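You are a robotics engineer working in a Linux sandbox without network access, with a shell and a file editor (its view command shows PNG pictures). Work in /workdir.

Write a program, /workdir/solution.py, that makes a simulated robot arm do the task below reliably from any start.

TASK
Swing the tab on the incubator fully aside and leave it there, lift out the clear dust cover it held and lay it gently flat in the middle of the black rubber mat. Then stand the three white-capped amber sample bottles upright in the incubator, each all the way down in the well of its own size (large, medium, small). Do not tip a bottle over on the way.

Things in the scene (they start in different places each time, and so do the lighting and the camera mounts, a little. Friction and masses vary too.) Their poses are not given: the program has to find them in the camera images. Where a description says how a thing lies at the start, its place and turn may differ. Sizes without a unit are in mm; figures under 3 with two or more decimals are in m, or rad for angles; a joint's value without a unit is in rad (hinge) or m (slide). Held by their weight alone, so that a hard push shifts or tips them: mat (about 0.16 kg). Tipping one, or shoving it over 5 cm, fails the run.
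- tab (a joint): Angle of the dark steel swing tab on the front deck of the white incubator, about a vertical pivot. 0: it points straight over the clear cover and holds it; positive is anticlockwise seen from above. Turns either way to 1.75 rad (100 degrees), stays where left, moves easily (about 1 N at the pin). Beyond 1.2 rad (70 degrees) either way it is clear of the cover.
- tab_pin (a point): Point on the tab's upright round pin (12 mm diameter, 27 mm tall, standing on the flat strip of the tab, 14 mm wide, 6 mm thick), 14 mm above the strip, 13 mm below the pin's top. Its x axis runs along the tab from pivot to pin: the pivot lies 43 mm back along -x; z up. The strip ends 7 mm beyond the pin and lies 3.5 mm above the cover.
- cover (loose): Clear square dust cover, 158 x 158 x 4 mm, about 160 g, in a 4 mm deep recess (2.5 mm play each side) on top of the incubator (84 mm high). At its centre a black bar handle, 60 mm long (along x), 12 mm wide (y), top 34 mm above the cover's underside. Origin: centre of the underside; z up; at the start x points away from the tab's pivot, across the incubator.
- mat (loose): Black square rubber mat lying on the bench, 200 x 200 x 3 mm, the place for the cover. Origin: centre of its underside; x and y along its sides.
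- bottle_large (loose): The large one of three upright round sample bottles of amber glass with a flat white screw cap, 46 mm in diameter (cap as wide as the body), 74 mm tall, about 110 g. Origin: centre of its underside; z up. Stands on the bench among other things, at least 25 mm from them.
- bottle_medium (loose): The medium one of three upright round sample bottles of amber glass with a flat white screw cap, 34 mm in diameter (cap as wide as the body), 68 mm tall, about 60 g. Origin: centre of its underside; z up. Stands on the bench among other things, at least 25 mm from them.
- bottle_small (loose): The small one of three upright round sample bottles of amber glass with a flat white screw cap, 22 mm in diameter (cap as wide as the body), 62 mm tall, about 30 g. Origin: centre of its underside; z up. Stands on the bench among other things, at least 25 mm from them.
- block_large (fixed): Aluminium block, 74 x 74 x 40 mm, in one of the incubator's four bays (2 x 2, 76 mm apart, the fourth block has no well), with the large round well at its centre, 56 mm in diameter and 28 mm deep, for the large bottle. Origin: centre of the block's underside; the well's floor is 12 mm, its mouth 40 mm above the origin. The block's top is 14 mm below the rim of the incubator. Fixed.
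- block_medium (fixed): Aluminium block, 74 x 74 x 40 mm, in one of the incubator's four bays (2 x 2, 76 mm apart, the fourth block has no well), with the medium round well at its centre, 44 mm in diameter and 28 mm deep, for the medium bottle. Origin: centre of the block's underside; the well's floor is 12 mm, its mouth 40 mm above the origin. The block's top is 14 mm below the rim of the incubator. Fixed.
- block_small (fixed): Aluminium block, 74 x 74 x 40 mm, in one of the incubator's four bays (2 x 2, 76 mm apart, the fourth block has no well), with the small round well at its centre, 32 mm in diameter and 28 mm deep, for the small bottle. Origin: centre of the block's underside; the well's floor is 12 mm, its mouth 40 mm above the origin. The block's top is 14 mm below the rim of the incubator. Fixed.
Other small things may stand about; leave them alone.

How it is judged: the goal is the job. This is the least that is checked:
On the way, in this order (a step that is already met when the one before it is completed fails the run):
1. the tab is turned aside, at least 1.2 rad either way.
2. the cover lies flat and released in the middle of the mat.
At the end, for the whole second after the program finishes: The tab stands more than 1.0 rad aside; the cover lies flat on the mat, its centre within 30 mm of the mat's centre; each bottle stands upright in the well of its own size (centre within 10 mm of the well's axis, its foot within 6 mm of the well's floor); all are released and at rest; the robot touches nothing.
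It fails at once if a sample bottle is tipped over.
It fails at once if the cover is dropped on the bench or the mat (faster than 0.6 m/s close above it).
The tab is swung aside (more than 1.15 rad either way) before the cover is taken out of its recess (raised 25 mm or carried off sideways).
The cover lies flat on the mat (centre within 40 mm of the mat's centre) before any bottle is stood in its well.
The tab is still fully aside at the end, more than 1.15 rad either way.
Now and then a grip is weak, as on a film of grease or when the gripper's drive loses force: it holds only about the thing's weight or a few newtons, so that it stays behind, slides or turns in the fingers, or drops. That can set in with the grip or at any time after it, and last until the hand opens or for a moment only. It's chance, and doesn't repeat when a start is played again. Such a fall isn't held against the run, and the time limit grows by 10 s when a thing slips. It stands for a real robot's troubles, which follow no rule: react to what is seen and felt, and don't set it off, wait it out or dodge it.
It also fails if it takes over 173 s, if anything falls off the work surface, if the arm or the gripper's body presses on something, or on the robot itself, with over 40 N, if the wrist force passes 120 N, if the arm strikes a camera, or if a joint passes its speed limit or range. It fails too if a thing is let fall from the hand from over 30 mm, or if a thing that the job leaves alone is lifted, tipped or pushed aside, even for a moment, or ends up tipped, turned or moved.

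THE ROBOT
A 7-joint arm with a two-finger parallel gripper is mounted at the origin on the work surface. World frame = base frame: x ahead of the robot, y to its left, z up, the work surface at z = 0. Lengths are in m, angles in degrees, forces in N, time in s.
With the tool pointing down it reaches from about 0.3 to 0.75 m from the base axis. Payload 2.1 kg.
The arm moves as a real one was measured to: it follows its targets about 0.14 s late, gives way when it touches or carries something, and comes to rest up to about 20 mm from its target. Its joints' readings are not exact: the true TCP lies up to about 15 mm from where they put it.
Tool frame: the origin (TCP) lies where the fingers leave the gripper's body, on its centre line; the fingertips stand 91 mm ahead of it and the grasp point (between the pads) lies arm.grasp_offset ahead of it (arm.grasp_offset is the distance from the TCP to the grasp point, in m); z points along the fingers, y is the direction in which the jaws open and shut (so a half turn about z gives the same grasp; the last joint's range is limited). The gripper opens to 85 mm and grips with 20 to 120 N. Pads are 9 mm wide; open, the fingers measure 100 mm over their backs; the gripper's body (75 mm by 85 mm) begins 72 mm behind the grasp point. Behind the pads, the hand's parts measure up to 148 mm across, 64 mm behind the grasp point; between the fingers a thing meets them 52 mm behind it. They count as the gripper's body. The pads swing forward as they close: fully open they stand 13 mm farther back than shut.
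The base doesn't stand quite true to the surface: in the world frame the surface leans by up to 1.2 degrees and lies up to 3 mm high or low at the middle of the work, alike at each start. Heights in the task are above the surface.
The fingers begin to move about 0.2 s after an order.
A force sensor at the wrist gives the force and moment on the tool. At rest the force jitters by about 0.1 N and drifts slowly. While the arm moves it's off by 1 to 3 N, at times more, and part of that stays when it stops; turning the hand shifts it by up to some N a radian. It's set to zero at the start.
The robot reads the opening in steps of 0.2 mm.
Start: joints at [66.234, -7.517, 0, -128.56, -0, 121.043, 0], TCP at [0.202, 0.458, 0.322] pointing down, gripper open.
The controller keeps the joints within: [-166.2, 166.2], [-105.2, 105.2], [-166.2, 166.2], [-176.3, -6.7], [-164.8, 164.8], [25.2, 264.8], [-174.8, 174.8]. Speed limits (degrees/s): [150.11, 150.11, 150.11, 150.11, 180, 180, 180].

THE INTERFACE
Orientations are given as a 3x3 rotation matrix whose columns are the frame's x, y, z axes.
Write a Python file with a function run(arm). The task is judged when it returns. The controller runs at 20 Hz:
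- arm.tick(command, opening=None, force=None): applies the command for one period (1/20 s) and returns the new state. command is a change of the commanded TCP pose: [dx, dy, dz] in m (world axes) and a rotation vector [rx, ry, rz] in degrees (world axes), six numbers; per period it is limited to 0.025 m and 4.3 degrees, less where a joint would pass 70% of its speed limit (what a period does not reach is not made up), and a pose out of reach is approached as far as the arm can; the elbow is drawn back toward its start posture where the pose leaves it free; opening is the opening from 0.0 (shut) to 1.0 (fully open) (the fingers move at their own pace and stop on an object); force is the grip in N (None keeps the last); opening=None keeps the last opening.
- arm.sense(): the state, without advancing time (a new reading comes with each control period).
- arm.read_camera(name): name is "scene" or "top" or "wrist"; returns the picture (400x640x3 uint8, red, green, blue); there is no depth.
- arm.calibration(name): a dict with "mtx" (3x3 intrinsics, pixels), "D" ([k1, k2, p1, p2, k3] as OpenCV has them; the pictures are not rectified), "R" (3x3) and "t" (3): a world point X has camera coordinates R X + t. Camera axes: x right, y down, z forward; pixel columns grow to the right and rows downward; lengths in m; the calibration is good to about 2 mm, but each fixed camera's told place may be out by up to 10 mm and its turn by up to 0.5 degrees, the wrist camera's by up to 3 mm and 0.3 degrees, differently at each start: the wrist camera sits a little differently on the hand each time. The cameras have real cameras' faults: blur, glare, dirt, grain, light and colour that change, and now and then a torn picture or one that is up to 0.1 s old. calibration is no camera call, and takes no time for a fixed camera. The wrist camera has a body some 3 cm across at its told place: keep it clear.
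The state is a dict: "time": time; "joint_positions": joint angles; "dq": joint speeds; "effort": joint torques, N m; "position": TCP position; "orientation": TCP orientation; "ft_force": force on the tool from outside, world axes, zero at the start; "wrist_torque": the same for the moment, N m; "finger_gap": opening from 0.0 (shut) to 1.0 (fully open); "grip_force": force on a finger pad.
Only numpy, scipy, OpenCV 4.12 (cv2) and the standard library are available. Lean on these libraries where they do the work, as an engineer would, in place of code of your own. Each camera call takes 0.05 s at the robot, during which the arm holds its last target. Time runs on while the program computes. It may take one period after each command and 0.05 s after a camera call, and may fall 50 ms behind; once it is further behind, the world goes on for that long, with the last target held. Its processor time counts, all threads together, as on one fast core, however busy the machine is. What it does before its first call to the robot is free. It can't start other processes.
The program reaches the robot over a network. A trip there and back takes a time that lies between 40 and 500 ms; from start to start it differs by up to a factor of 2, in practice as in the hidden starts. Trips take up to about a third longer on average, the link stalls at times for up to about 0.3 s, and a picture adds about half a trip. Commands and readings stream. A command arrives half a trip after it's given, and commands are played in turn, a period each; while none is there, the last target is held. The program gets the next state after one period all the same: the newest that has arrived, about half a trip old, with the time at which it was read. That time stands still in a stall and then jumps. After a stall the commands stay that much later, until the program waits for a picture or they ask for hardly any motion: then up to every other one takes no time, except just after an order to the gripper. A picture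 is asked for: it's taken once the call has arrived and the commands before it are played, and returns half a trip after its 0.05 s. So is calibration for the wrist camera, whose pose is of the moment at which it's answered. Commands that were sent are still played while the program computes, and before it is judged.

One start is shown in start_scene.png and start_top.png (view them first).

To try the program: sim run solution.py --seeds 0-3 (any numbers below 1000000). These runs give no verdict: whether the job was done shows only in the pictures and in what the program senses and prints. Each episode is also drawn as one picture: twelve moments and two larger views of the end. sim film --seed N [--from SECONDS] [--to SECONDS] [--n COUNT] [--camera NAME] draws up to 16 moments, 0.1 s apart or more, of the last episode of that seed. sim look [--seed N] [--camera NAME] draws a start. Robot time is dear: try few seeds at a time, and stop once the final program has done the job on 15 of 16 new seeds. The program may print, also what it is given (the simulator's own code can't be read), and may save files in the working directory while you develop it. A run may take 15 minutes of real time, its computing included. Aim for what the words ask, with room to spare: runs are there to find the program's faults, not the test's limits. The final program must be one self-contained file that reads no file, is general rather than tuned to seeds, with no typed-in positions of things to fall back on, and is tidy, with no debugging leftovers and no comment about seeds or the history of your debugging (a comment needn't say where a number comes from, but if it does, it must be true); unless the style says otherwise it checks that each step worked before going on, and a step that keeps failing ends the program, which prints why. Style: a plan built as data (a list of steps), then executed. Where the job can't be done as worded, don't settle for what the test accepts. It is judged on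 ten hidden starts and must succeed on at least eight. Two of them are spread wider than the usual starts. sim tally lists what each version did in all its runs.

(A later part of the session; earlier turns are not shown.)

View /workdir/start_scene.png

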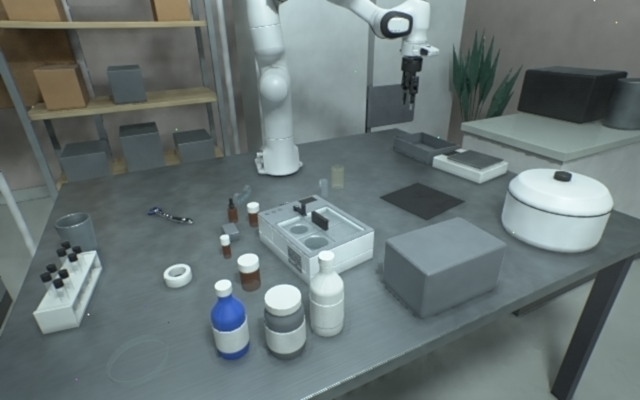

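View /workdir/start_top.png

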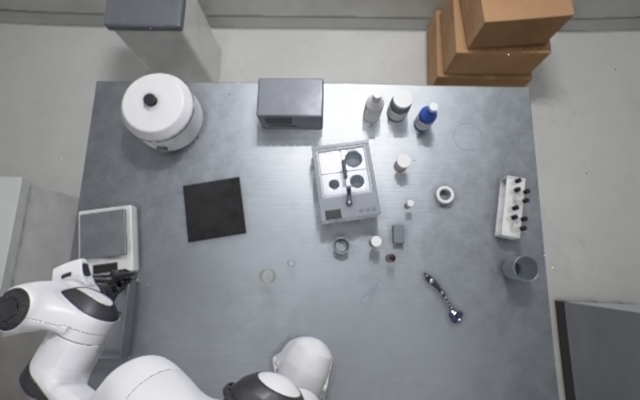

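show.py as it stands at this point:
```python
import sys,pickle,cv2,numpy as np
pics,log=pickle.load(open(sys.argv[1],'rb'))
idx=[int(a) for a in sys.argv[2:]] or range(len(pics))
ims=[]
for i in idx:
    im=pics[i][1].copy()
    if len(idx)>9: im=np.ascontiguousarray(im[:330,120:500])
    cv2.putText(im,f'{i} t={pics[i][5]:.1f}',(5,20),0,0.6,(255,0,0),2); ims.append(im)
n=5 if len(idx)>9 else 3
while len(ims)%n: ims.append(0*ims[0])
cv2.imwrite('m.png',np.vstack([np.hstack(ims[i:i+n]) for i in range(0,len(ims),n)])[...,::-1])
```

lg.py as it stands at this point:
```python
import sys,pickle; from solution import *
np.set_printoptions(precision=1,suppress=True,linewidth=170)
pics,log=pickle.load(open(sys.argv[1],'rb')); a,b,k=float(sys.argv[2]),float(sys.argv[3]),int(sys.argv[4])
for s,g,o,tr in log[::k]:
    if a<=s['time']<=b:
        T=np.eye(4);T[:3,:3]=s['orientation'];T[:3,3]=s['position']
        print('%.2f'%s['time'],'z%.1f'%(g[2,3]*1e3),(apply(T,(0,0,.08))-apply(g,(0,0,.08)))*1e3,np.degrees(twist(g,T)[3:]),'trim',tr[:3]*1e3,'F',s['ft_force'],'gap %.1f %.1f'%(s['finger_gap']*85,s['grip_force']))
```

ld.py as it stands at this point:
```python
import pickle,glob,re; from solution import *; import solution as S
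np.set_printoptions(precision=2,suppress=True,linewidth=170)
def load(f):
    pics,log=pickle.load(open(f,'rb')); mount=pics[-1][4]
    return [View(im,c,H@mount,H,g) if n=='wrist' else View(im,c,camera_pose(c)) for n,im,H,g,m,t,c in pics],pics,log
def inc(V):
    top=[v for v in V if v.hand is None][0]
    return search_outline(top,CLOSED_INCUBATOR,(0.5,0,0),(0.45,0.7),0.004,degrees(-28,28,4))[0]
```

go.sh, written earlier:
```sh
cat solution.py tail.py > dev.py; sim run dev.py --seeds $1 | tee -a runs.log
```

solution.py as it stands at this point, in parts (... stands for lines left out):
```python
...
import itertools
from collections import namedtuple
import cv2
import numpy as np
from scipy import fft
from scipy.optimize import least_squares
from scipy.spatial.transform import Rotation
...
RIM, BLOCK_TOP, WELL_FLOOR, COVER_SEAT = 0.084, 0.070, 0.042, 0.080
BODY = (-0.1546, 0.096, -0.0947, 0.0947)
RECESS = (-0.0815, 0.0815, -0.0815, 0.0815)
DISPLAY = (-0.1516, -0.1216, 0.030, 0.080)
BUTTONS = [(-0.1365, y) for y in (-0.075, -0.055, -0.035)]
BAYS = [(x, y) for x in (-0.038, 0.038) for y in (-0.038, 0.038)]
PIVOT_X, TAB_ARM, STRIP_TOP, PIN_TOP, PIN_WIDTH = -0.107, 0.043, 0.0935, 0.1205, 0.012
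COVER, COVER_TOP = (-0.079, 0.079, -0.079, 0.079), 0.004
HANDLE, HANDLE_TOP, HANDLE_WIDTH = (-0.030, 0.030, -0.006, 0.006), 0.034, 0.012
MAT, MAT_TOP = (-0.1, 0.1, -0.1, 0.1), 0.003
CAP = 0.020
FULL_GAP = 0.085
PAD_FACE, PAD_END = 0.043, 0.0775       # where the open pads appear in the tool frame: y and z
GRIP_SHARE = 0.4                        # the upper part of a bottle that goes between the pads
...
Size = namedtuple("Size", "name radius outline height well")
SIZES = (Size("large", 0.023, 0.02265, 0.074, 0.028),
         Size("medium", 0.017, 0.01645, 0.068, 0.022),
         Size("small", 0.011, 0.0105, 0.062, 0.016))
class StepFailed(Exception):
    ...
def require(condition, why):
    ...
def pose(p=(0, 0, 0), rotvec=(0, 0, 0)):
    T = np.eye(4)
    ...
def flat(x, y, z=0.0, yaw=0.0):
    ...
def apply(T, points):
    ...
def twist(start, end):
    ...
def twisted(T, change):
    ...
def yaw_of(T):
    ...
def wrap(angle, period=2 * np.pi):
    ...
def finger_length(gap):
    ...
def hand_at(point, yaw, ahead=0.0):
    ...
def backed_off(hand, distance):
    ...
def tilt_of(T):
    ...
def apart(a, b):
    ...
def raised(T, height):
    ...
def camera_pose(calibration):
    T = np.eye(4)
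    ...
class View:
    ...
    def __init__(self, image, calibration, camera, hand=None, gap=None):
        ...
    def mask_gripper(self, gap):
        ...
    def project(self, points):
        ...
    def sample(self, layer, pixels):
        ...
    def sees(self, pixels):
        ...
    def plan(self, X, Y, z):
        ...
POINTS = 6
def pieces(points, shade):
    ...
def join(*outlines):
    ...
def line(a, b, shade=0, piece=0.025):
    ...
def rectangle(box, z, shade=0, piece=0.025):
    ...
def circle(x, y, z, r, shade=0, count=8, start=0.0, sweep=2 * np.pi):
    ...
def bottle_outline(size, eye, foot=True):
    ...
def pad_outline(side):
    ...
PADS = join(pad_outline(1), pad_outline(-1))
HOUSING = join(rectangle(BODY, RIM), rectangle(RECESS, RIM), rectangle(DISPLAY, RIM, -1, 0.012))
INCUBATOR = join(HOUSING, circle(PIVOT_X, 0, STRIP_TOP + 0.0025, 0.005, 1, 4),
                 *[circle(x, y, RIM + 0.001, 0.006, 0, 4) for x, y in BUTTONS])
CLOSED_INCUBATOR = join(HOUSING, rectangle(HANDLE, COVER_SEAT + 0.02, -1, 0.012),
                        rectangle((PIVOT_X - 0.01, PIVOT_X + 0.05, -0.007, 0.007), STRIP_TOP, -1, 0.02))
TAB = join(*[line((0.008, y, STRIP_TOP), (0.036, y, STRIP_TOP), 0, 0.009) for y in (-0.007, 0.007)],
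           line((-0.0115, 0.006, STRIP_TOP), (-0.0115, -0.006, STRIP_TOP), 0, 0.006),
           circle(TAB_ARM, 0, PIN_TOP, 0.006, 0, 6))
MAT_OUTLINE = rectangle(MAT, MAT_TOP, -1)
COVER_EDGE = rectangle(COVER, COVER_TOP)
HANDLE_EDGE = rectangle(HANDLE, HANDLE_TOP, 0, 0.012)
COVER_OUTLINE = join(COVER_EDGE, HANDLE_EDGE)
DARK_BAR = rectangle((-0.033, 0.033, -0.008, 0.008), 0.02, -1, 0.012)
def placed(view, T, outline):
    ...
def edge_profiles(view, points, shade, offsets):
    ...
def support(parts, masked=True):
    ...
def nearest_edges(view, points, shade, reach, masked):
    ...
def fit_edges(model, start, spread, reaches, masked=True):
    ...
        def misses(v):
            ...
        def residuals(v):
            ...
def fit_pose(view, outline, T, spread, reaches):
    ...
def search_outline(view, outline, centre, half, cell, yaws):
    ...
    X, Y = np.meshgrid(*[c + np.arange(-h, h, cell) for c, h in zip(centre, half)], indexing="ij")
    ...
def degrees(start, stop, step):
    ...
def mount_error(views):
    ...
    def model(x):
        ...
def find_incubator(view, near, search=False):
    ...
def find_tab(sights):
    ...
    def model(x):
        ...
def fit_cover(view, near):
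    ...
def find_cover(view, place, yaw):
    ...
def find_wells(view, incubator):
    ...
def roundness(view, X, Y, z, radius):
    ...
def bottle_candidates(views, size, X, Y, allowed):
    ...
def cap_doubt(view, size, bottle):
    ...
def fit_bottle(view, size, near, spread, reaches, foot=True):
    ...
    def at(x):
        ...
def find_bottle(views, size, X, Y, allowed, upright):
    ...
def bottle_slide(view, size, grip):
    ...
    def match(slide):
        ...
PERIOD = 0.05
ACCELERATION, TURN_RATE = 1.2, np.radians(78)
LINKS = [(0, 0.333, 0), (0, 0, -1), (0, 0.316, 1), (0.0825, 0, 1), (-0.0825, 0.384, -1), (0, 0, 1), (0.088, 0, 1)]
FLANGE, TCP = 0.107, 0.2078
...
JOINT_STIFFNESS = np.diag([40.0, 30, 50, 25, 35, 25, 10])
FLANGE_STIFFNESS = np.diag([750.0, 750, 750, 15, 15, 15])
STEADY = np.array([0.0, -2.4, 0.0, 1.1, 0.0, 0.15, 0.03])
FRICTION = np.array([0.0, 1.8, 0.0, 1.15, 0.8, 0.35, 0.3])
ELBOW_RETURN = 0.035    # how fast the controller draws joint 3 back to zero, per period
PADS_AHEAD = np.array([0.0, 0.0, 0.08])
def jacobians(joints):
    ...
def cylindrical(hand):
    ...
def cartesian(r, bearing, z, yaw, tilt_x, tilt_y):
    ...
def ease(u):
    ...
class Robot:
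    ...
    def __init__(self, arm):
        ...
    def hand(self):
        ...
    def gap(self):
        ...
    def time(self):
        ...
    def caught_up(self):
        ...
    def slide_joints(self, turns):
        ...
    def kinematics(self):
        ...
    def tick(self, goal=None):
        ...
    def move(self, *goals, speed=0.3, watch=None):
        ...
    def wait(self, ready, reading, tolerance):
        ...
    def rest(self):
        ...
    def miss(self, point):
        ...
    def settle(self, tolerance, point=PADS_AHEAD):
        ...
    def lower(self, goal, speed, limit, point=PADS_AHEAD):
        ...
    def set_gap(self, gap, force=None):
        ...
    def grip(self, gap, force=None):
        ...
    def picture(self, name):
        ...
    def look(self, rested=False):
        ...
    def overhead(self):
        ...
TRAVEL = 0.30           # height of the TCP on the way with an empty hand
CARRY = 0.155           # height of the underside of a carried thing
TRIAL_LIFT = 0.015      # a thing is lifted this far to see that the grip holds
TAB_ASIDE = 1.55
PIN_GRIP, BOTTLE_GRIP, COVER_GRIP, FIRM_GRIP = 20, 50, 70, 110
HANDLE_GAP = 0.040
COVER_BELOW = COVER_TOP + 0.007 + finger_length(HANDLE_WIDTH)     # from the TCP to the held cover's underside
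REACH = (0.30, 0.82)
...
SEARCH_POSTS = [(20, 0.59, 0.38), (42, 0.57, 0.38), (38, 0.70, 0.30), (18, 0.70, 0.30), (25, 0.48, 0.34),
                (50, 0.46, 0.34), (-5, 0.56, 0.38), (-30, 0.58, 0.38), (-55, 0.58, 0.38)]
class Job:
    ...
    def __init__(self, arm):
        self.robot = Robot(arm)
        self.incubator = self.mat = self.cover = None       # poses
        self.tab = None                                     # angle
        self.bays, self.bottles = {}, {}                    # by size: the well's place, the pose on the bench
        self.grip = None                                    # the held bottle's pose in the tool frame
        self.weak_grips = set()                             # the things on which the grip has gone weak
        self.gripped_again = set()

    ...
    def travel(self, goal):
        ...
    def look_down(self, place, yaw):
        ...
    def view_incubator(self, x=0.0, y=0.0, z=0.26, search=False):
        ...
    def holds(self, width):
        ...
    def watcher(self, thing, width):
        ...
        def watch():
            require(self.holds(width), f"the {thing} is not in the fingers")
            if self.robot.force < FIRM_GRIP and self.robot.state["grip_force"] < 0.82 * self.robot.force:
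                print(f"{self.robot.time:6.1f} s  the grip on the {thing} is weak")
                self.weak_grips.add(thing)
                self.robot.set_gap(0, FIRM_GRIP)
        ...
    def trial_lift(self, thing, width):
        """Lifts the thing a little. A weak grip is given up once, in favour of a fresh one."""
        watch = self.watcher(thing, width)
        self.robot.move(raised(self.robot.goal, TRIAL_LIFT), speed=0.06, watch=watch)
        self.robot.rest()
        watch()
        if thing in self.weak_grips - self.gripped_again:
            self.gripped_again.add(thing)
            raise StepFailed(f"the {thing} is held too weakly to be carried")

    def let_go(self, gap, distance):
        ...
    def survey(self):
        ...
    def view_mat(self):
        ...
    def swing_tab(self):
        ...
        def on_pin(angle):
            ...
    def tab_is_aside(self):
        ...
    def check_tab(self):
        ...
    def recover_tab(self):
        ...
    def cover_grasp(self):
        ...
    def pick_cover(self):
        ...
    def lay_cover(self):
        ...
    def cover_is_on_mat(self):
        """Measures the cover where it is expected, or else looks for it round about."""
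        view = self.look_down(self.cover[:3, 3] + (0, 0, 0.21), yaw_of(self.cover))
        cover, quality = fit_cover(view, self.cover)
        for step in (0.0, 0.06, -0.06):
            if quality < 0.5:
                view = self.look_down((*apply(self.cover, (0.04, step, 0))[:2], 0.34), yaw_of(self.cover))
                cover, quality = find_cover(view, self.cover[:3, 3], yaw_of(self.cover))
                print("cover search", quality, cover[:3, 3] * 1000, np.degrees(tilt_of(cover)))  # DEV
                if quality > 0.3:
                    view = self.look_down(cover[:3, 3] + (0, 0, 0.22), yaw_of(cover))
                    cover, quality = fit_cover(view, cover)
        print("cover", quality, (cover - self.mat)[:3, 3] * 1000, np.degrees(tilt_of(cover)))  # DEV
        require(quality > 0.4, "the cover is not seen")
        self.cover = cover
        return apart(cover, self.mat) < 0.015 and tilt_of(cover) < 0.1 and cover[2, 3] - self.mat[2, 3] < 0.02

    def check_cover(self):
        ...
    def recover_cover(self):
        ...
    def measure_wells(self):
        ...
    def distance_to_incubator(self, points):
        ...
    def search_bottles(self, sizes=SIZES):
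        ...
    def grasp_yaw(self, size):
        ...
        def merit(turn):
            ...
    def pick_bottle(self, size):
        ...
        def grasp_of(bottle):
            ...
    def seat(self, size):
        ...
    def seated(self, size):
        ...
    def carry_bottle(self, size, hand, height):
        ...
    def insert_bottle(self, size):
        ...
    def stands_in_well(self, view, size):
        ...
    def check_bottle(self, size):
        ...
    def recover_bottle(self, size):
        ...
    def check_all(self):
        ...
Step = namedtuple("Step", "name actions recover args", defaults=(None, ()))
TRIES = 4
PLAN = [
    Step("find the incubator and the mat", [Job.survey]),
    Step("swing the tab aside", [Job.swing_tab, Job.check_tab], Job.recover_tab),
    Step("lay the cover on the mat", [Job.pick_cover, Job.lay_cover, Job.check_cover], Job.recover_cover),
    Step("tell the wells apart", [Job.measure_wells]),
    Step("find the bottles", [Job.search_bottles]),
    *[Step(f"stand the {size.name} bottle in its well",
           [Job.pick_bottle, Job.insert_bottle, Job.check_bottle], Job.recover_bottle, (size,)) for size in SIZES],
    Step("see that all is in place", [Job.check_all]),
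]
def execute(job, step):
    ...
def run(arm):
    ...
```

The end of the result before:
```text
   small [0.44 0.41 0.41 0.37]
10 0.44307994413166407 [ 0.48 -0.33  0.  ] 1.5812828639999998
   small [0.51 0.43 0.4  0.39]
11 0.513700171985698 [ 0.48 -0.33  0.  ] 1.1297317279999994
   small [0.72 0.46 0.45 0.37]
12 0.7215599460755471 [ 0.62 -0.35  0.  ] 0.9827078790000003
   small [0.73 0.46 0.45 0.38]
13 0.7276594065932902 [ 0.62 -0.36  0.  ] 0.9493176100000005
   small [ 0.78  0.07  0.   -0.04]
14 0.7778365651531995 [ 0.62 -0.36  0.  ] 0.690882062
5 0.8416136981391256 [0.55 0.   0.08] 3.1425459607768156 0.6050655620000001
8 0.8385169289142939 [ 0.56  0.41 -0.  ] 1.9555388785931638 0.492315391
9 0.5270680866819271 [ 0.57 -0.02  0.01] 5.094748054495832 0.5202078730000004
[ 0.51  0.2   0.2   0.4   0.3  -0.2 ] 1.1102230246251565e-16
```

```bash
cd /workdir; python - <<'E'
s=open('solution.py').read()
def rep(a,b):
    global s
    assert a in s,a
    s=s.replace(a,b)
rep('''        self.weak_grips = set()                             # the things on which the grip has gone weak
        self.gripped_again = set()
''','''        self.gripped_again = set()                          # the things whose first grip was weak
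''')
rep('''                self.weak_grips.add(thing)
''','')
rep('if thing in self.weak_grips - self.gripped_again:','if self.robot.force == FIRM_GRIP and thing not in self.gripped_again:')
rep('''            if quality < 0.5:
                view = self.look_down((*apply''','''            if quality < 0.62:
                view = self.look_down((*apply''')
rep('require(quality > 0.4, "the cover is not seen")','require(quality > 0.55, "the cover is not seen")')
open('solution.py','w').write(s)
E
cat > inj.py <<'E'

_run2 = run
def run(arm):
    class A:
        n = None; done = False
        def __getattr__(s, k): return getattr(arm, k)
        def tick(s, c, o, f):
            st = arm.sense(); g = st['finger_gap'] * 85
            if not s.done and o == 0 and abs(g - WIDTH) < 2.5 and st['grip_force'] > 40:
                if s.n is None: s.n = np.array(st['position'])
                if np.linalg.norm((st['position'] - s.n)[:2]) > DIST: s.done = True; s.k = 7; print('INJECT', st['time'], st['position'])
            if s.done and s.k > 0: s.k -= 1; o = (WIDTH + 8) / 85
            return arm.tick(c, o, f)
    _run2(A())
E
cat > goi.sh <<'E'
(cat solution.py tail.py; echo "WIDTH, DIST = $2, $3"; cat inj.py) > inj_$1.py; sim run inj_$1.py --seeds $1 > inj_$1.log; cat inj_$1.log
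E
F='miss\|^    inc\|slide \|gripped'
bash goi.sh 20 9.5 0.005 | grep -v "$F"; bash goi.sh 21 9.5 0.04 | grep -v "$F"; bash go.sh 22-23 | grep -v "$F"
```

```text
seed 20: ran (114.17 s, 1.63 s of it while the program computed)
  peaks (forces smoothed over 0.04 s; joint_speed as a share of its limit): {'wrist_N': 8.01, 'joint_speed': 0.41}
  printed:
    mat [412.8 351.3  -5.1] 1.0
    mount [ 0.03  0.55 -1.28] 0.921875 tab -0.010537815652361691 0.7772199794086401
       7.0 s  done: find the incubator and the mat
    tab -1.5378517064943398 0.7437730228039188
      17.7 s  done: swing the tab aside
    INJECT 22.5083 [0.57 0.07 0.26]
      22.9 s  the grip on the cover is weak
      23.0 s  failed to lay the cover on the mat: the cover is not in the fingers
    cover search 0.7640204143647886 [547.49 250.89  -0.64] 1.2509398837960777
    cover 0.761199825634054 [ 133.7  -100.6     6.34] 1.0551278942035147
    cover down True [2.36 1.71 0.93] [-0.8  -1.68  3.29]
    cover 0.8632472894967649 [3.97 1.7  5.87] 1.6261554408385093
      43.0 s  done: lay the cover on the mat
    wells {'large': (0.038, -0.038), 'medium': (0.038, 0.038), 'small': (-0.038, -0.038)} 0.8758220793288269
      45.9 s  done: tell the wells apart
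       large [0.8 0. ]
       medium [0.86 0.  ]
       small [0.85 0.  ]
      50.5 s  done: find the bottles
    large [ 495.4 -300.     6.8] [-1.2  1.9  3.9] [-2.25  1.56] 0.84 0.0
    local [-0.65 -1.78 -1.76] 0.813953488372093
    down True [2.6 0.4 0.8] [ 0.66 -0.37  3.88]
    seated [ 2.  -0.8  1.5] 0.9040018023478841
      66.9 s  done: stand the large bottle in its well
    medium [ 447.1 -465.2   10.5] [-2.7  3.7  6.2] [-1.87  1.61] 0.88 30.0
    local [0.77 1.51 1.13] 0.972972972972973
    down True [ 2.8  0.7 -0.7] [ 1.03 -0.29  2.36]
    seated [ 2.9 -1.1 -0.1] 0.9059303283541453
      85.5 s  done: stand the medium bottle in its well
    small [ 449.8 -395.6    9.8] [-2.3  3.8  9.3] [-2.55  1.74] 0.85 0.0
      93.5 s  the grip on the small bottle is weak
      93.5 s  failed to stand the small bottle in its well: the small bottle is held too weakly to be carried
    small [ 450.4 -397.     9.7] [ 0.7 -1.3 -0.1] [-2.44  1.89] 0.83 0.0
    local [-0.11 -1.19  1.37] 0.875
    down True [ 3.5  0.3 -0.5] [ 0.78 -0.31  1.83]
    seated [ 3.6 -0.5 -2. ] 0.8555490004866304
     110.9 s  done: stand the small bottle in its well
    tab -1.5386386434975226 0.7371251883996683
    seated [ 2.3 -1.9 -0.9] 0.9042075288875484
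    seated [ 3.7 -0.9 -1.7] 0.8872386727701205
    seated [ 2.8 -0.9 -1.2] 0.8733346629207708
     112.7 s  done: see that all is in place
    saved r/229890646.pkl
seed 20 drawn, picture: /workdir/pics/film_19_20.png
1 run
seed 21: ran (106.34 s, 1.82 s of it while the program computed)
  peaks (forces smoothed over 0.04 s; joint_speed as a share of its limit): {'wrist_N': 9.36, 'joint_speed': 0.38}
  printed:
    mat [514.7 424.5  -5. ] 1.0
    mount [-0.74  0.48 -0.96] 0.953125 tab 0.057542094296189485 0.8008072963054137
       7.5 s  done: find the incubator and the mat
    tab 1.512175294741057 0.7181875092103995
      18.6 s  done: swing the tab aside
    INJECT 23.7417 [0.53 0.12 0.26]
      24.1 s  the grip on the cover is weak
      24.2 s  failed to lay the cover on the mat: the cover is not in the fingers
    cover search 0.5639586469364407 [561.31 268.12   0.15] 2.54779171941946
    cover 0.6392405046878727 [  45.37 -158.41    5.87] 2.265127835965633
    cover down True [1.97 0.65 0.8 ] [-2.31 -1.54  4.12]
    cover 0.8736166437840476 [1.06 1.59 5.66] 1.428761807609549
      43.0 s  done: lay the cover on the mat
    wells {'large': (-0.038, -0.038), 'medium': (-0.038, 0.038), 'small': (0.038, -0.038)} 0.8496364740222998
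      46.0 s  done: tell the wells apart
       large [ 0.77  0.   -0.25]
       medium [0.82 0.  ]
       small [0.76 0.  ]
      50.7 s  done: find the bottles
    large [ 467.7 -133.8    1.4] [ 0.1 -0.2  1.9] [-1.48  1.75] 0.83 0.0
    local [ 0.21 -1.04  1.7 ] 0.8548387096774194
    down True [ 3.1  0.3 -1.5] [-0.38 -0.74  3.53]
    seated [ 1.3  0.3 -0.1] 0.8193851566397312
      68.0 s  done: stand the large bottle in its well
    medium [ 559.9 -307.2    7. ] [-2.8  0.3  3.5] [-1.27  2.17] 0.81 0.0
    local [0.06 0.91 0.28] 0.8548387096774194
    down True [ 2.   0.5 -2.9] [-0.03 -0.45  2.68]
    seated [ 1.3 -0.4 -2.9] 0.8748458797365132
      85.2 s  done: stand the medium bottle in its well
    small [ 300.5 -307.3    1.2] [ 0.2 -1.5  0.3] [-1.04  2.1 ] 0.86 0.0
    local [ 1.24 -2.18 -0.05] 0.75
    down True [ 2.2 -0.  -3.1] [ 0.36 -0.6   1.62]
    seated [ 0.2 -0.3  1.2] 0.8577987586279372
     102.9 s  done: stand the small bottle in its well
    tab 1.4963174804479165 0.7407887751990074
    seated [1.1 0.  0.2] 0.8851304603723809
    seated [ 1.  -0.1  0.4] 0.7954191247193283
    seated [ 2.5 -1.4 -1. ] 0.8771925707168218
     104.8 s  done: see that all is in place
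    saved r/230092345.pkl
seed 21 drawn, picture: /workdir/pics/film_20_21.png
1 run
seed 22: ran (103.01 s, 1.78 s of it while the program computed)
  peaks (forces smoothed over 0.04 s; joint_speed as a share of its limit): {'wrist_N': 9.89, 'joint_speed': 0.45}
  printed:
    mat [563.4 405.2  -5.4] 1.0
    mount [1.38 0.25 0.87] 0.90625 tab 0.16191828015997442 0.766979673332803
       9.1 s  done: find the incubator and the mat
    tab 1.5550524729431219 0.6911908104533805
      19.9 s  done: swing the tab aside
    cover down True [ 0.61  0.   -0.65] [-3.29 -1.69  4.87]
    cover 0.849213115919416 [0.03 0.17 5.36] 1.4014027862061393
      34.5 s  done: lay the cover on the mat
    wells {'large': (-0.038, 0.038), 'medium': (0.038, -0.038), 'small': (-0.038, -0.038)} 0.8835271704180766
      38.3 s  done: tell the wells apart
       large [0.86 0.  ]
       medium [0.83 0.  ]
       small [0.83 0.  ]
      43.3 s  done: find the bottles
    large [ 467.6 -498.7   11.7] [-2.2  2.1  5.7] [-1.35  2.42] 0.81 0.0
    local [-0.39 -0.07 -0.1 ] 0.9206349206349206
    down True [ 2.3  0.7 -1.6] [-0.72  0.4   2.46]
    seated [ 0.5 -1.1 -1.5] 0.8621263989645707
      63.5 s  done: stand the large bottle in its well
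    medium [ 491.4 -296.3    6.3] [-1.4  0.5  3.5] [-1.13  1.97] 0.85 0.0
    local [ 0.27 -1.53 -0.54] 0.7906976744186046
    down True [ 2.1  0.3 -1.4] [-0.39  0.56  3.  ]
    seated [ 2.5 -1.5 -1.9] 0.8870897380912188
      82.1 s  done: stand the medium bottle in its well
    small [ 602.8 -211.8    6.2] [-2.9  0.2  6.3] [-1.66  2.1 ] 0.83 0.0
    local [-0.76 -0.06 -0.11] 0.96875
    down True [ 2.2 -0.1 -1.6] [-0.42  0.49  3.44]
    seated [ 1.8 -1.5 -3.2] 0.7601431231386173
      99.5 s  done: stand the small bottle in its well
    tab 1.55669368027561 0.7087897631453017
    seated [-0.  -2.6  7. ] 0.8091772662236372
    seated [ 3.5 -2.6  0.4] 0.9166855551825932
    seated [ 1.  -2.3  0.2] 0.873386001181661
     101.5 s  done: see that all is in place
    saved r/230304494.pkl
seed 23: ran (101.83 s, 2.98 s of it while the program computed)
  peaks (forces smoothed over 0.04 s; joint_speed as a share of its limit): {'wrist_N': 7.11, 'joint_speed': 0.4}
  printed:
    mat [590.8 329.5  -0.6] 1.0
    mount [ 0.9   0.37 -2.74] 0.875 tab 0.17100940881112484 0.7968371070349841
       8.6 s  done: find the incubator and the mat
    tab 1.524812476028951 0.7194608776059385
      19.8 s  done: swing the tab aside
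    cover down True [ 0.23 -0.48  1.92] [-2.33 -1.8   3.94]
    cover 0.8932430302619552 [-0.41 -0.4   5.42] 1.502625117786066
      33.2 s  done: lay the cover on the mat
    wells {'large': (0.038, 0.038), 'medium': (-0.038, 0.038), 'small': (0.038, -0.038)} 0.7969823122997336
      36.9 s  done: tell the wells apart
       large [0.58 0.28 0.27 0.24]
       medium [0.81 0.  ]
       small [ 0.79  0.   -0.11]
       large [0.66 0.32 0.3  0.26]
      45.8 s  done: find the bottles
    large [ 605.2 -328.     6. ] [-3.5  0.9  2.4] [-1.68  1.8 ] 0.64 0.0
    local [ 0.76 -0.4  -0.4 ] 0.6666666666666666
    down True [ 1.8  0.2 -5.2] [-1.09 -1.27  2.81]
    seated [-0.3 -0.4 -0.7] 0.7981867241509805
      62.8 s  done: stand the large bottle in its well
    medium [ 479.2 -439.2    9. ] [-3.1  2.3  5.3] [-1.68  1.87] 0.67 0.0
    local [-1.74 -0.42  0.39] 0.9523809523809523
    down True [ 2.1  0.1 -3.5] [-0.95 -1.06  2.12]
    seated [-0.4 -0.3  6.8] 0.6342450702322788
      81.1 s  done: stand the medium bottle in its well
    small [ 345.4 -260.8   -1.6] [ 0.9 -0.6 -3.4] [-1.88  1.65] 0.56 0.0
    local [ 0.97 -1.19  0.03] 0.8888888888888888
    down False [ 1.2  0.1 -6.8] [-1.1  -0.77  2.45]
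    seated [-1.5  0.5  1.6] 0.5138844221992018
      98.1 s  done: stand the small bottle in its well
    tab 1.5242789992203467 0.692946810766954
    seated [ 1.6 -1.3 -0.4] 0.7880722520994743
    seated [ 1.3 -1.4 -1.5] 0.8031745407538144
    seated [ 1.  -1.1 -2. ] 0.5098104456913086
     100.4 s  done: see that all is in place
    saved r/230307654.pkl
seed 22 drawn, picture: /workdir/pics/film_22_22.png
seed 23 drawn, picture: /workdir/pics/film_22_23.png
2 run
```

```bash
cd /workdir; python show.py r/230307654.pkl; cp m.png m2.png; sim film --seed 21 --from 22.5 --to 40 --n 12; python lg.py r/229890646.pkl 91 95 2 | awk '{print $1,$2,$(NF-1),$NF}' | tr '\n' ';';  python lg.py r/229890646.pkl 104 109 3 | cut -c1-130
```

View /workdir/m2.png

```text
picture: /workdir/pics/part_0_21.png
91.00 z154.7 44.1 0.0;91.10 z149.7 44.1 0.0;91.20 z144.6 44.1 0.0;91.30 z139.6 44.1 0.0;91.39 z137.1 44.1 0.0;91.51 z137.1 44.1 0.0;91.59 z137.1 44.1 0.0;91.70 z137.1 44.1 0.0;91.81 z137.1 44.1 0.0;91.90 z137.1 44.1 0.0;92.01 z137.1 44.1 0.0;92.10 z137.1 44.1 0.0;92.20 z137.1 44.1 0.0;92.30 z137.1 30.7 0.0;92.41 z137.1 19.3 52.2;92.50 z137.1 19.3 52.2;92.60 z138.6 19.3 52.2;92.71 z142.3 19.3 52.2;92.81 z146.8 19.3 52.2;92.89 z150.5 19.3 52.2;93.01 z152.1 19.3 52.2;93.10 z152.1 19.3 51.5;93.20 z152.1 20.6 23.7;93.29 z152.1 20.8 21.6;93.40 z152.1 20.8 21.3;93.51 z152.1 20.8 21.3;93.61 z150.5 20.8 21.2;93.70 z147.4 20.8 21.2;93.80 z144.3 20.8 21.2;93.91 z141.1 20.8 21.3;94.00 z138.0 20.8 21.3;94.10 z134.9 20.8 21.3;94.21 z131.8 20.8 21.3;94.31 z131.8 20.8 21.3;94.40 z131.8 20.8 21.2;94.50 z131.8 20.8 21.2;94.60 z131.8 20.8 21.2;94.71 z131.8 20.8 21.2;94.81 z131.8 20.8 21.2;94.91 z131.8 20.8 21.2;95.00 z131.8 20.8 21.2;104.01 z232.1 [-0.6  1.1 22.6] [-0.1 -0.3  0.2] trim [-0. -0.  0.] F [ 0.2 -0.3 -0.8] gap 19.5 51.7
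104.15 z232.1 [-1.9 -0.1  4.6] [ 0.1 -0.1  0.1] trim [-0. -0.  0.] F [ 1.1 -1.7 -0.4] gap 19.5 51.7
104.31 z232.1 [-1.7 -1.1 -3.5] [ 0.3  0.2 -0.1] trim [-0. -0.  0.] F [ 1.  -0.2 -1. ] gap 19.5 51.7
104.46 z232.1 [-1.4 -0.9 -3.6] [ 0.2  0.1 -0. ] trim [-0. -0.  0.] F [1.3 0.  0. ] gap 19.5 51.7
104.60 z232.1 [-1.3 -0.3 -3.6] [0.2 0.1 0.1] trim [-0. -0.  0.] F [ 1.2 -0.2  0. ] gap 19.5 51.7
105.09 z227.3 [-0.9 -0.3  2.1] [ 0.1 -0.   0. ] trim [-0. -0.  0.] F [ 1.1 -0.2 -0. ] gap 19.5 51.7
105.23 z212.5 [-0.8  0.3 17.1] [ 0.1 -0.  -0. ] trim [-0. -0.  0.] F [ 1.  0. -0.] gap 19.5 51.7
105.38 z207.7 [-0.3  0.1 19.6] [ 0.1 -0.2 -0.1] trim [0.2 0.2 0. ] F [0.7 0.3 0.8] gap 19.5 51.7
105.54 z207.7 [-0.7 -0.5  8.8] [ 0.2 -0.2 -0.1] trim [0.2 0.2 0. ] F [ 0.3  0.5 -0.7] gap 19.5 51.7
105.69 z207.7 [-1.4 -0.3  0.4] [ 0.3  0.  -0.2] trim [0.2 0.2 0. ] F [ 1.9 -0.9 -1.1] gap 19.5 51.7
105.83 z207.7 [-1.3 -0.1 -0.8] [ 0.3  0.1 -0.1] trim [0.2 0.2 0. ] F [ 1.5 -0.1  0. ] gap 19.5 51.7
105.98 z204.7 [-1.2  0.   2.2] [ 0.2  0.  -0.1] trim [0.2 0.2 0. ] F [ 1.2 -0.2 -0.2] gap 19.5 51.7
106.14 z200.2 [-1.1 -0.1  6.6] [ 0.2  0.  -0.1] trim [0.2 0.2 0. ] F [ 1.5 -0.3 -0.4] gap 19.5 51.7
106.29 z195.7 [-0.5 -0.4 10.5] [ 0.1 -0.1 -0.1] trim [0.2 0.2 0. ] F [ 1.2 -0.4  0.3] gap 19.5 51.7
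106.35 z191.2 [-0.3 -0.5 14. ] [ 0.1 -0.1 -0.1] trim [0.2 0.2 0. ] F [ 1.7 -0.4 -0.4] gap 19.5 51.7
106.58 z186.7 [-0.1 -0.6 11.4] [ 0.2 -0.1 -0.2] trim [0.2 0.2 0. ] F [0.7 0.1 0.1] gap 19.5 51.7
106.74 z182.2 [ 0.  -0.5 12.1] [ 0.2 -0.  -0.2] trim [0.2 0.2 0. ] F [ 1.2  0.2 -0.7] gap 19.5 51.7
106.89 z177.7 [ 0.3 -0.4 13.2] [ 0.2 -0.  -0.2] trim [0.2 0.2 0. ] F [ 0.8 -0.5  0.2] gap 19.5 51.7
107.01 z173.2 [ 0.3 -0.3 14.5] [ 0.2 -0.1 -0.2] trim [0.2 0.2 0. ] F [ 1.6 -0.3  0. ] gap 19.5 51.7
107.18 z168.7 [ 0.2 -0.2 13.6] [ 0.2 -0.1 -0.2] trim [0.2 0.2 0. ] F [ 1.2 -0.4  0. ] gap 19.5 51.7
107.34 z164.2 [ 0.1 -0.1 13.2] [ 0.2 -0.  -0.2] trim [0.2 0.2 0. ] F [ 0.7  0.1 -0.3] gap 19.5 51.7
107.46 z159.7 [ 0.2 -0.1 14.2] [ 0.3 -0.  -0.2] trim [0.2 0.2 0. ] F [ 1.7 -0.2 -0.1] gap 19.5 51.7
107.64 z159.7 [ 1.4  0.1 11.4] [ 0.3 -0.3 -0.1] trim [0.2 0.2 0. ] F [1.3 0.4 2.8] gap 19.5 52.0
107.79 z170.1 [2.4 0.1 1. ] [ 0.2 -0.5 -0.1] trim [0.2 0.2 0. ] F [ 0.4 -0.5  4.7] gap 19.5 52.2
107.94 z170.1 [2.9 0.1 1. ] [ 0.2 -0.6 -0.1] trim [0.2 0.2 0. ] F [ 0.4 -0.2  5. ] gap 19.5 52.3
108.08 z170.1 [3.  0.1 1.1] [ 0.2 -0.6 -0.1] trim [0.2 0.2 0. ] F [ 0.8 -0.2  1.4] gap 19.5 52.0
108.24 z170.1 [3.  0.1 1.1] [ 0.2 -0.6 -0.1] trim [0.2 0.2 0. ] F [ 0.8 -0.3  1.8] gap 19.5 52.0
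108.39 z170.1 [3.  0.1 1.1] [ 0.2 -0.6 -0.1] trim [0.2 0.2 0. ] F [ 1.  -0.2  2.4] gap 19.5 52.0
108.54 z170.1 [3.  0.2 1.1] [ 0.2 -0.6 -0.1] trim [0.2 0.2 0. ] F [ 1.  -0.   2.2] gap 19.5 52.0
108.67 z170.1 [3.  0.2 1.1] [ 0.2 -0.6 -0.1] trim [0.2 0.2 0. ] F [1.3 0.  1.8] gap 19.5 52.0
108.84 z170.1 [ 2.9 -0.   1. ] [ 0.1 -0.6 -0.1] trim [0.2 0.2 0. ] F [ 1.2 -0.1 -0.1] gap 36.0 0.0
108.99 z170.7 [ 2.9 -0.2  0.3] [ 0.1 -0.6 -0.1] trim [0.2 0.2 0. ] F [ 1.  -0.4  0.2] gap 36.0 0.0
```

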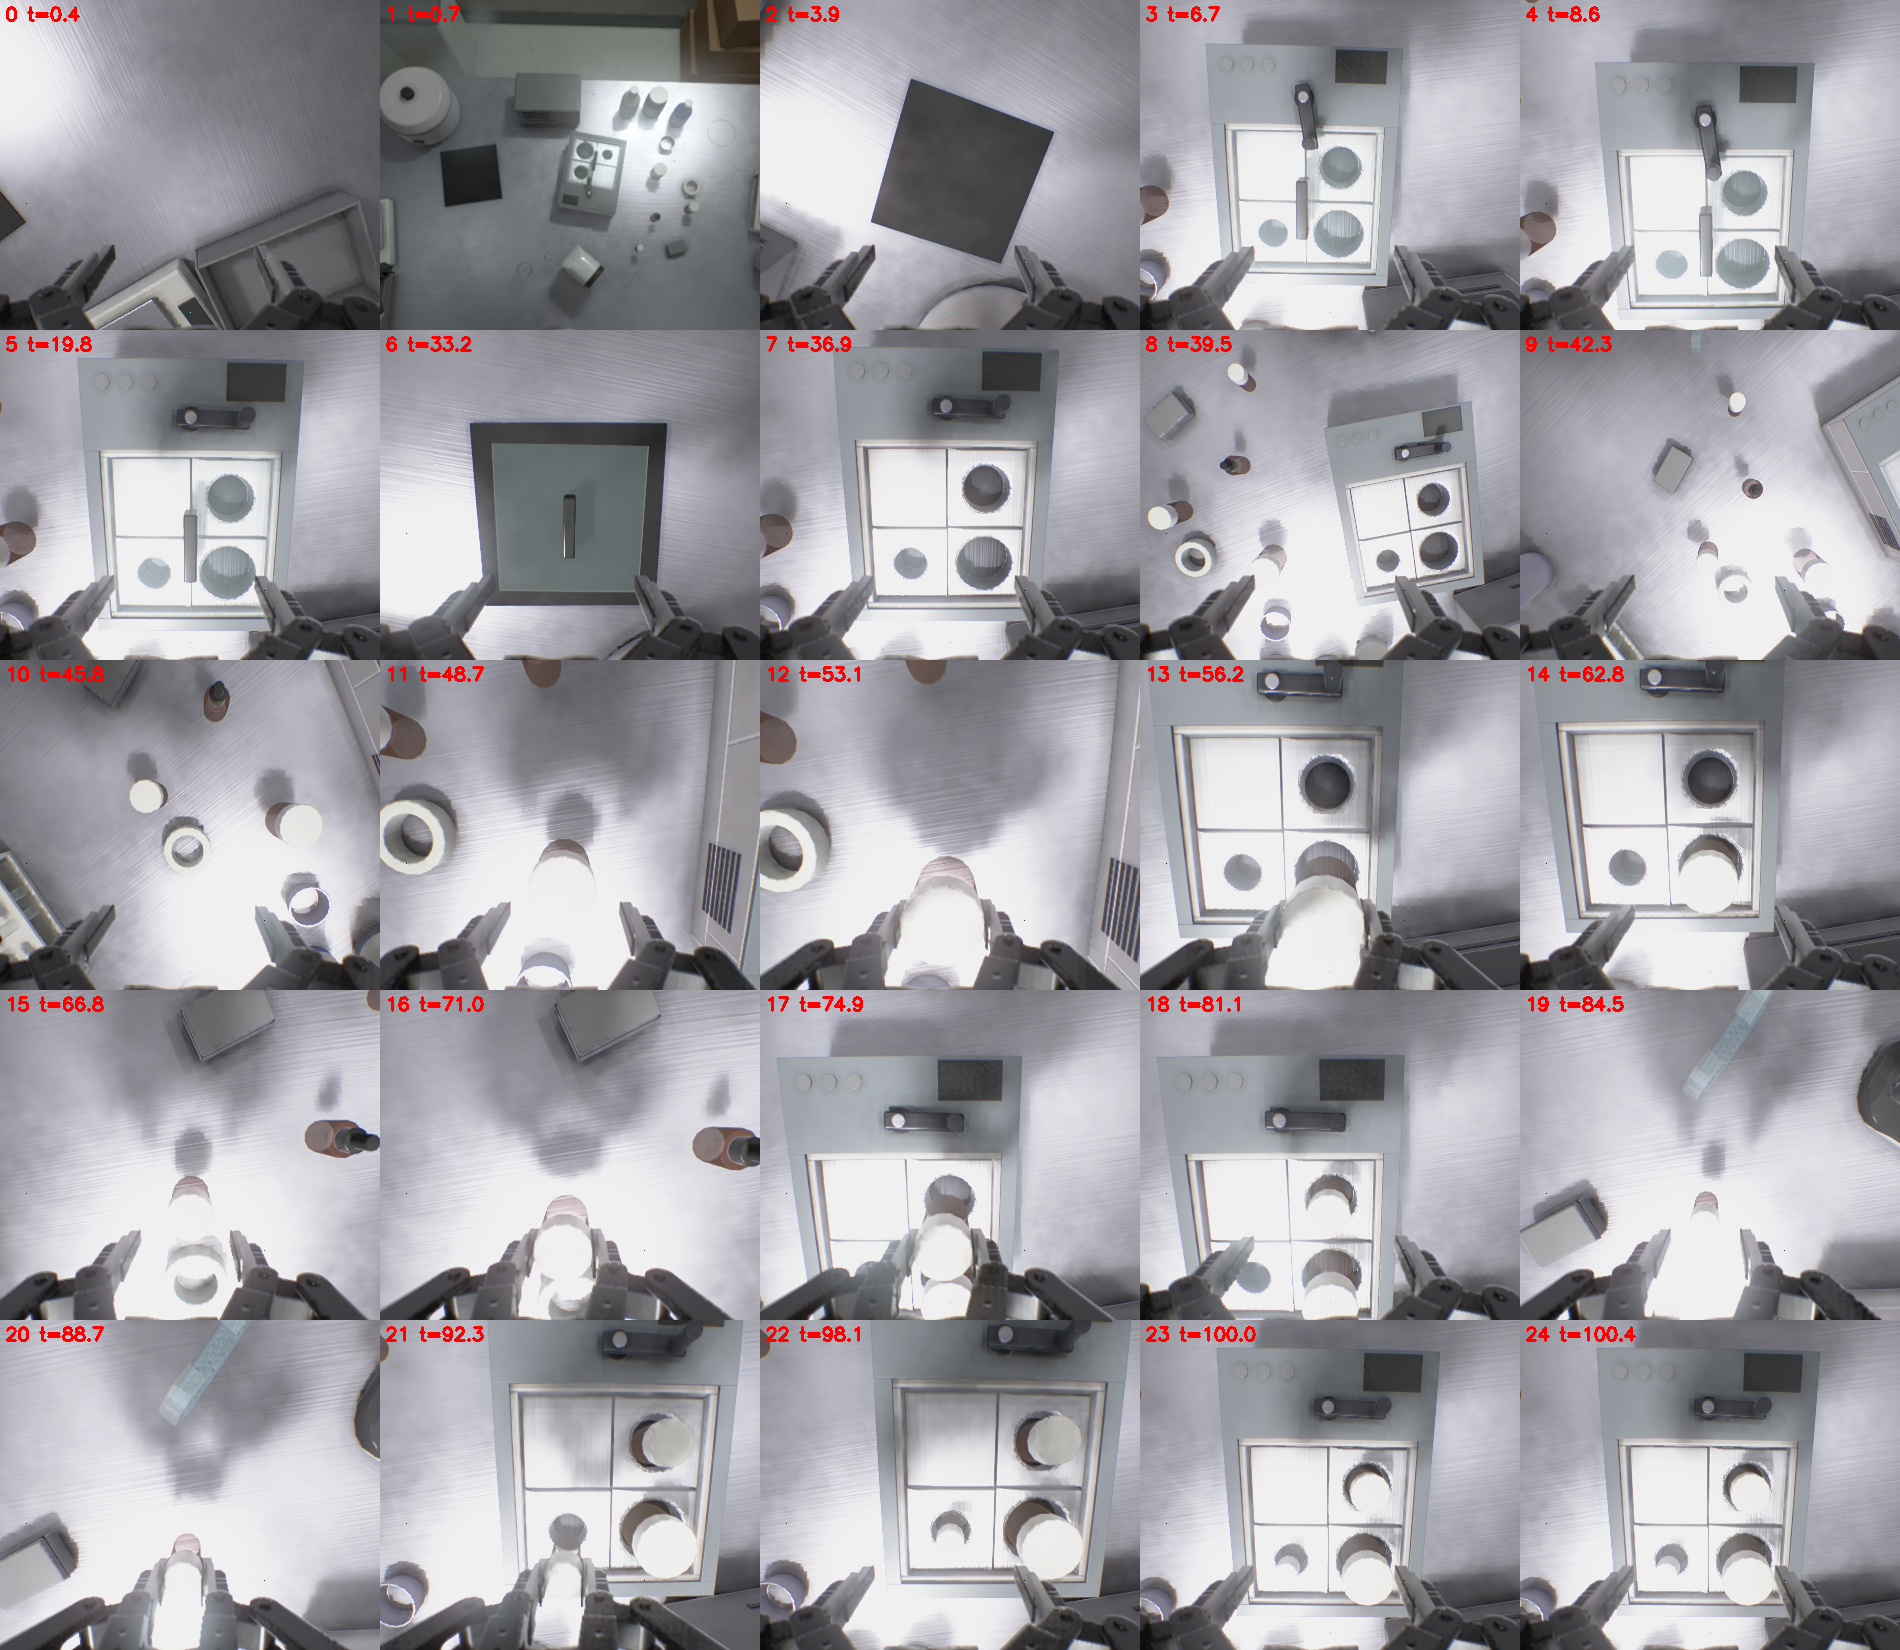

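View /workdir/pics/part_0_21.png

```bash
cd /workdir; python - <<'E'
import pickle,numpy as np,cv2
for f,i in (('230307654',19),('227081766',11),('228610343',13),('228148985',12),('227588772',12)):
    im=pickle.load(open(f'r/{f}.pkl','rb'))[0][i][1]; g=cv2.GaussianBlur(im.astype('f4'),(0,0),0.6).mean(-1)
    print(f,np.percentile(g,[50,80,90,95,99,99.9]), np.histogram(g,np.arange(222,258,3))[0])
E
cat > tri.py <<'E'
from ld import *
rec=pickle.load(open('d/s_0.pkl','rb'))[0]
def ray(c,uv):
    x=cv2.undistortPoints(np.array([[uv]],float),c['mtx'],c['D']).ravel(); T=camera_pose(c); return T[:3,3],T[:3,:3]@np.r_[x,1]
for z in (0.0,0.15,0.17,0.19):
    print(z,[ (lambda o,d:(o+d*(z-o[2])/d[2])[:2])(*ray(rec[0][2],uv)) for uv in ((318,251),(345,274),(328,294),(300,270))], [(lambda o,d:(o+d*(z-o[2])/d[2])[:2])(*ray(rec[1][2],uv)) for uv in ((270,147),(298,149),(297,199))])
E
python tri.py
```

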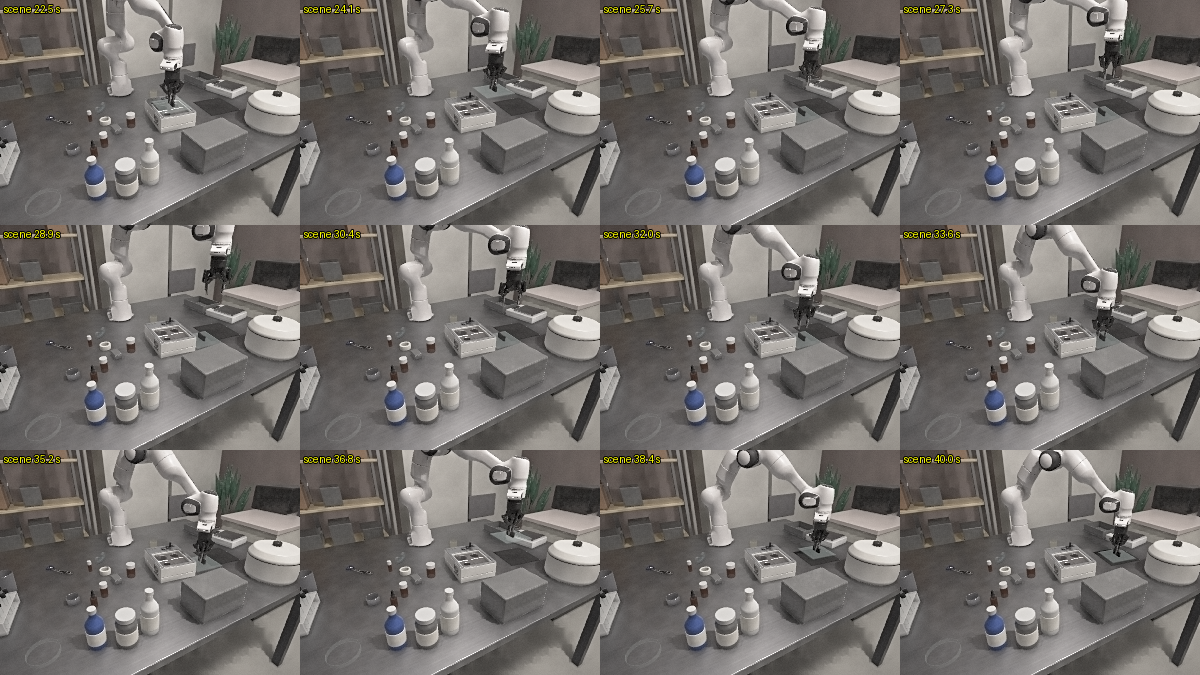

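```text
230307654 [149.89285278 208.50362244 226.97625885 238.57675476 240.
 240.        ] [6529 5318 3776 2374 2462 7563 7546    0    0    0    0]
227081766 [176.33108521 224.45668945 235.12097321 238.64326706 240.
 240.        ] [ 5113  6234  6008  8228 11251 12856  5673     0     0     0     0]
228610343 [ 81.55739594 125.21649323 175.7372406  221.34173431 237.96834381
 239.28559888] [1324 1597 1848 1902 2468 3395    0    0    0    0    0]
228148985 [147.80070496 170.87437744 185.13560944 209.87522736 225.07612671
 233.56884851] [1469 1089  769  549  202    0    0    0    0    0    0]
227588772 [ 91.13270569 129.00578308 171.01818695 203.65348511 230.90628143
 236.11944904] [1026 1289 1501 1222 1286    1    0    0    0    0    0]
0.0 [array([ 0.35, -0.06]), array([ 0.27, -0.14]), array([ 0.21, -0.08]), array([0.29, 0.  ])] [array([-0.21,  0.05]), array([-0.13,  0.15]), array([ 0.31, -0.04])]
0.15 [array([ 0.34, -0.05]), array([ 0.27, -0.13]), array([ 0.22, -0.08]), array([ 0.29, -0.  ])] [array([ 0.19, -0.08]), array([ 0.25, -0.01]), array([ 0.57, -0.15])]
0.17 [array([ 0.34, -0.05]), array([ 0.27, -0.13]), array([ 0.22, -0.08]), array([ 0.29, -0.  ])] [array([ 0.24, -0.1 ]), array([ 0.3 , -0.03]), array([ 0.61, -0.16])]
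0.19 [array([ 0.34, -0.05]), array([ 0.27, -0.13]), array([ 0.22, -0.08]), array([ 0.29, -0.  ])] [array([ 0.3 , -0.12]), array([ 0.35, -0.05]), array([ 0.64, -0.18])]
```

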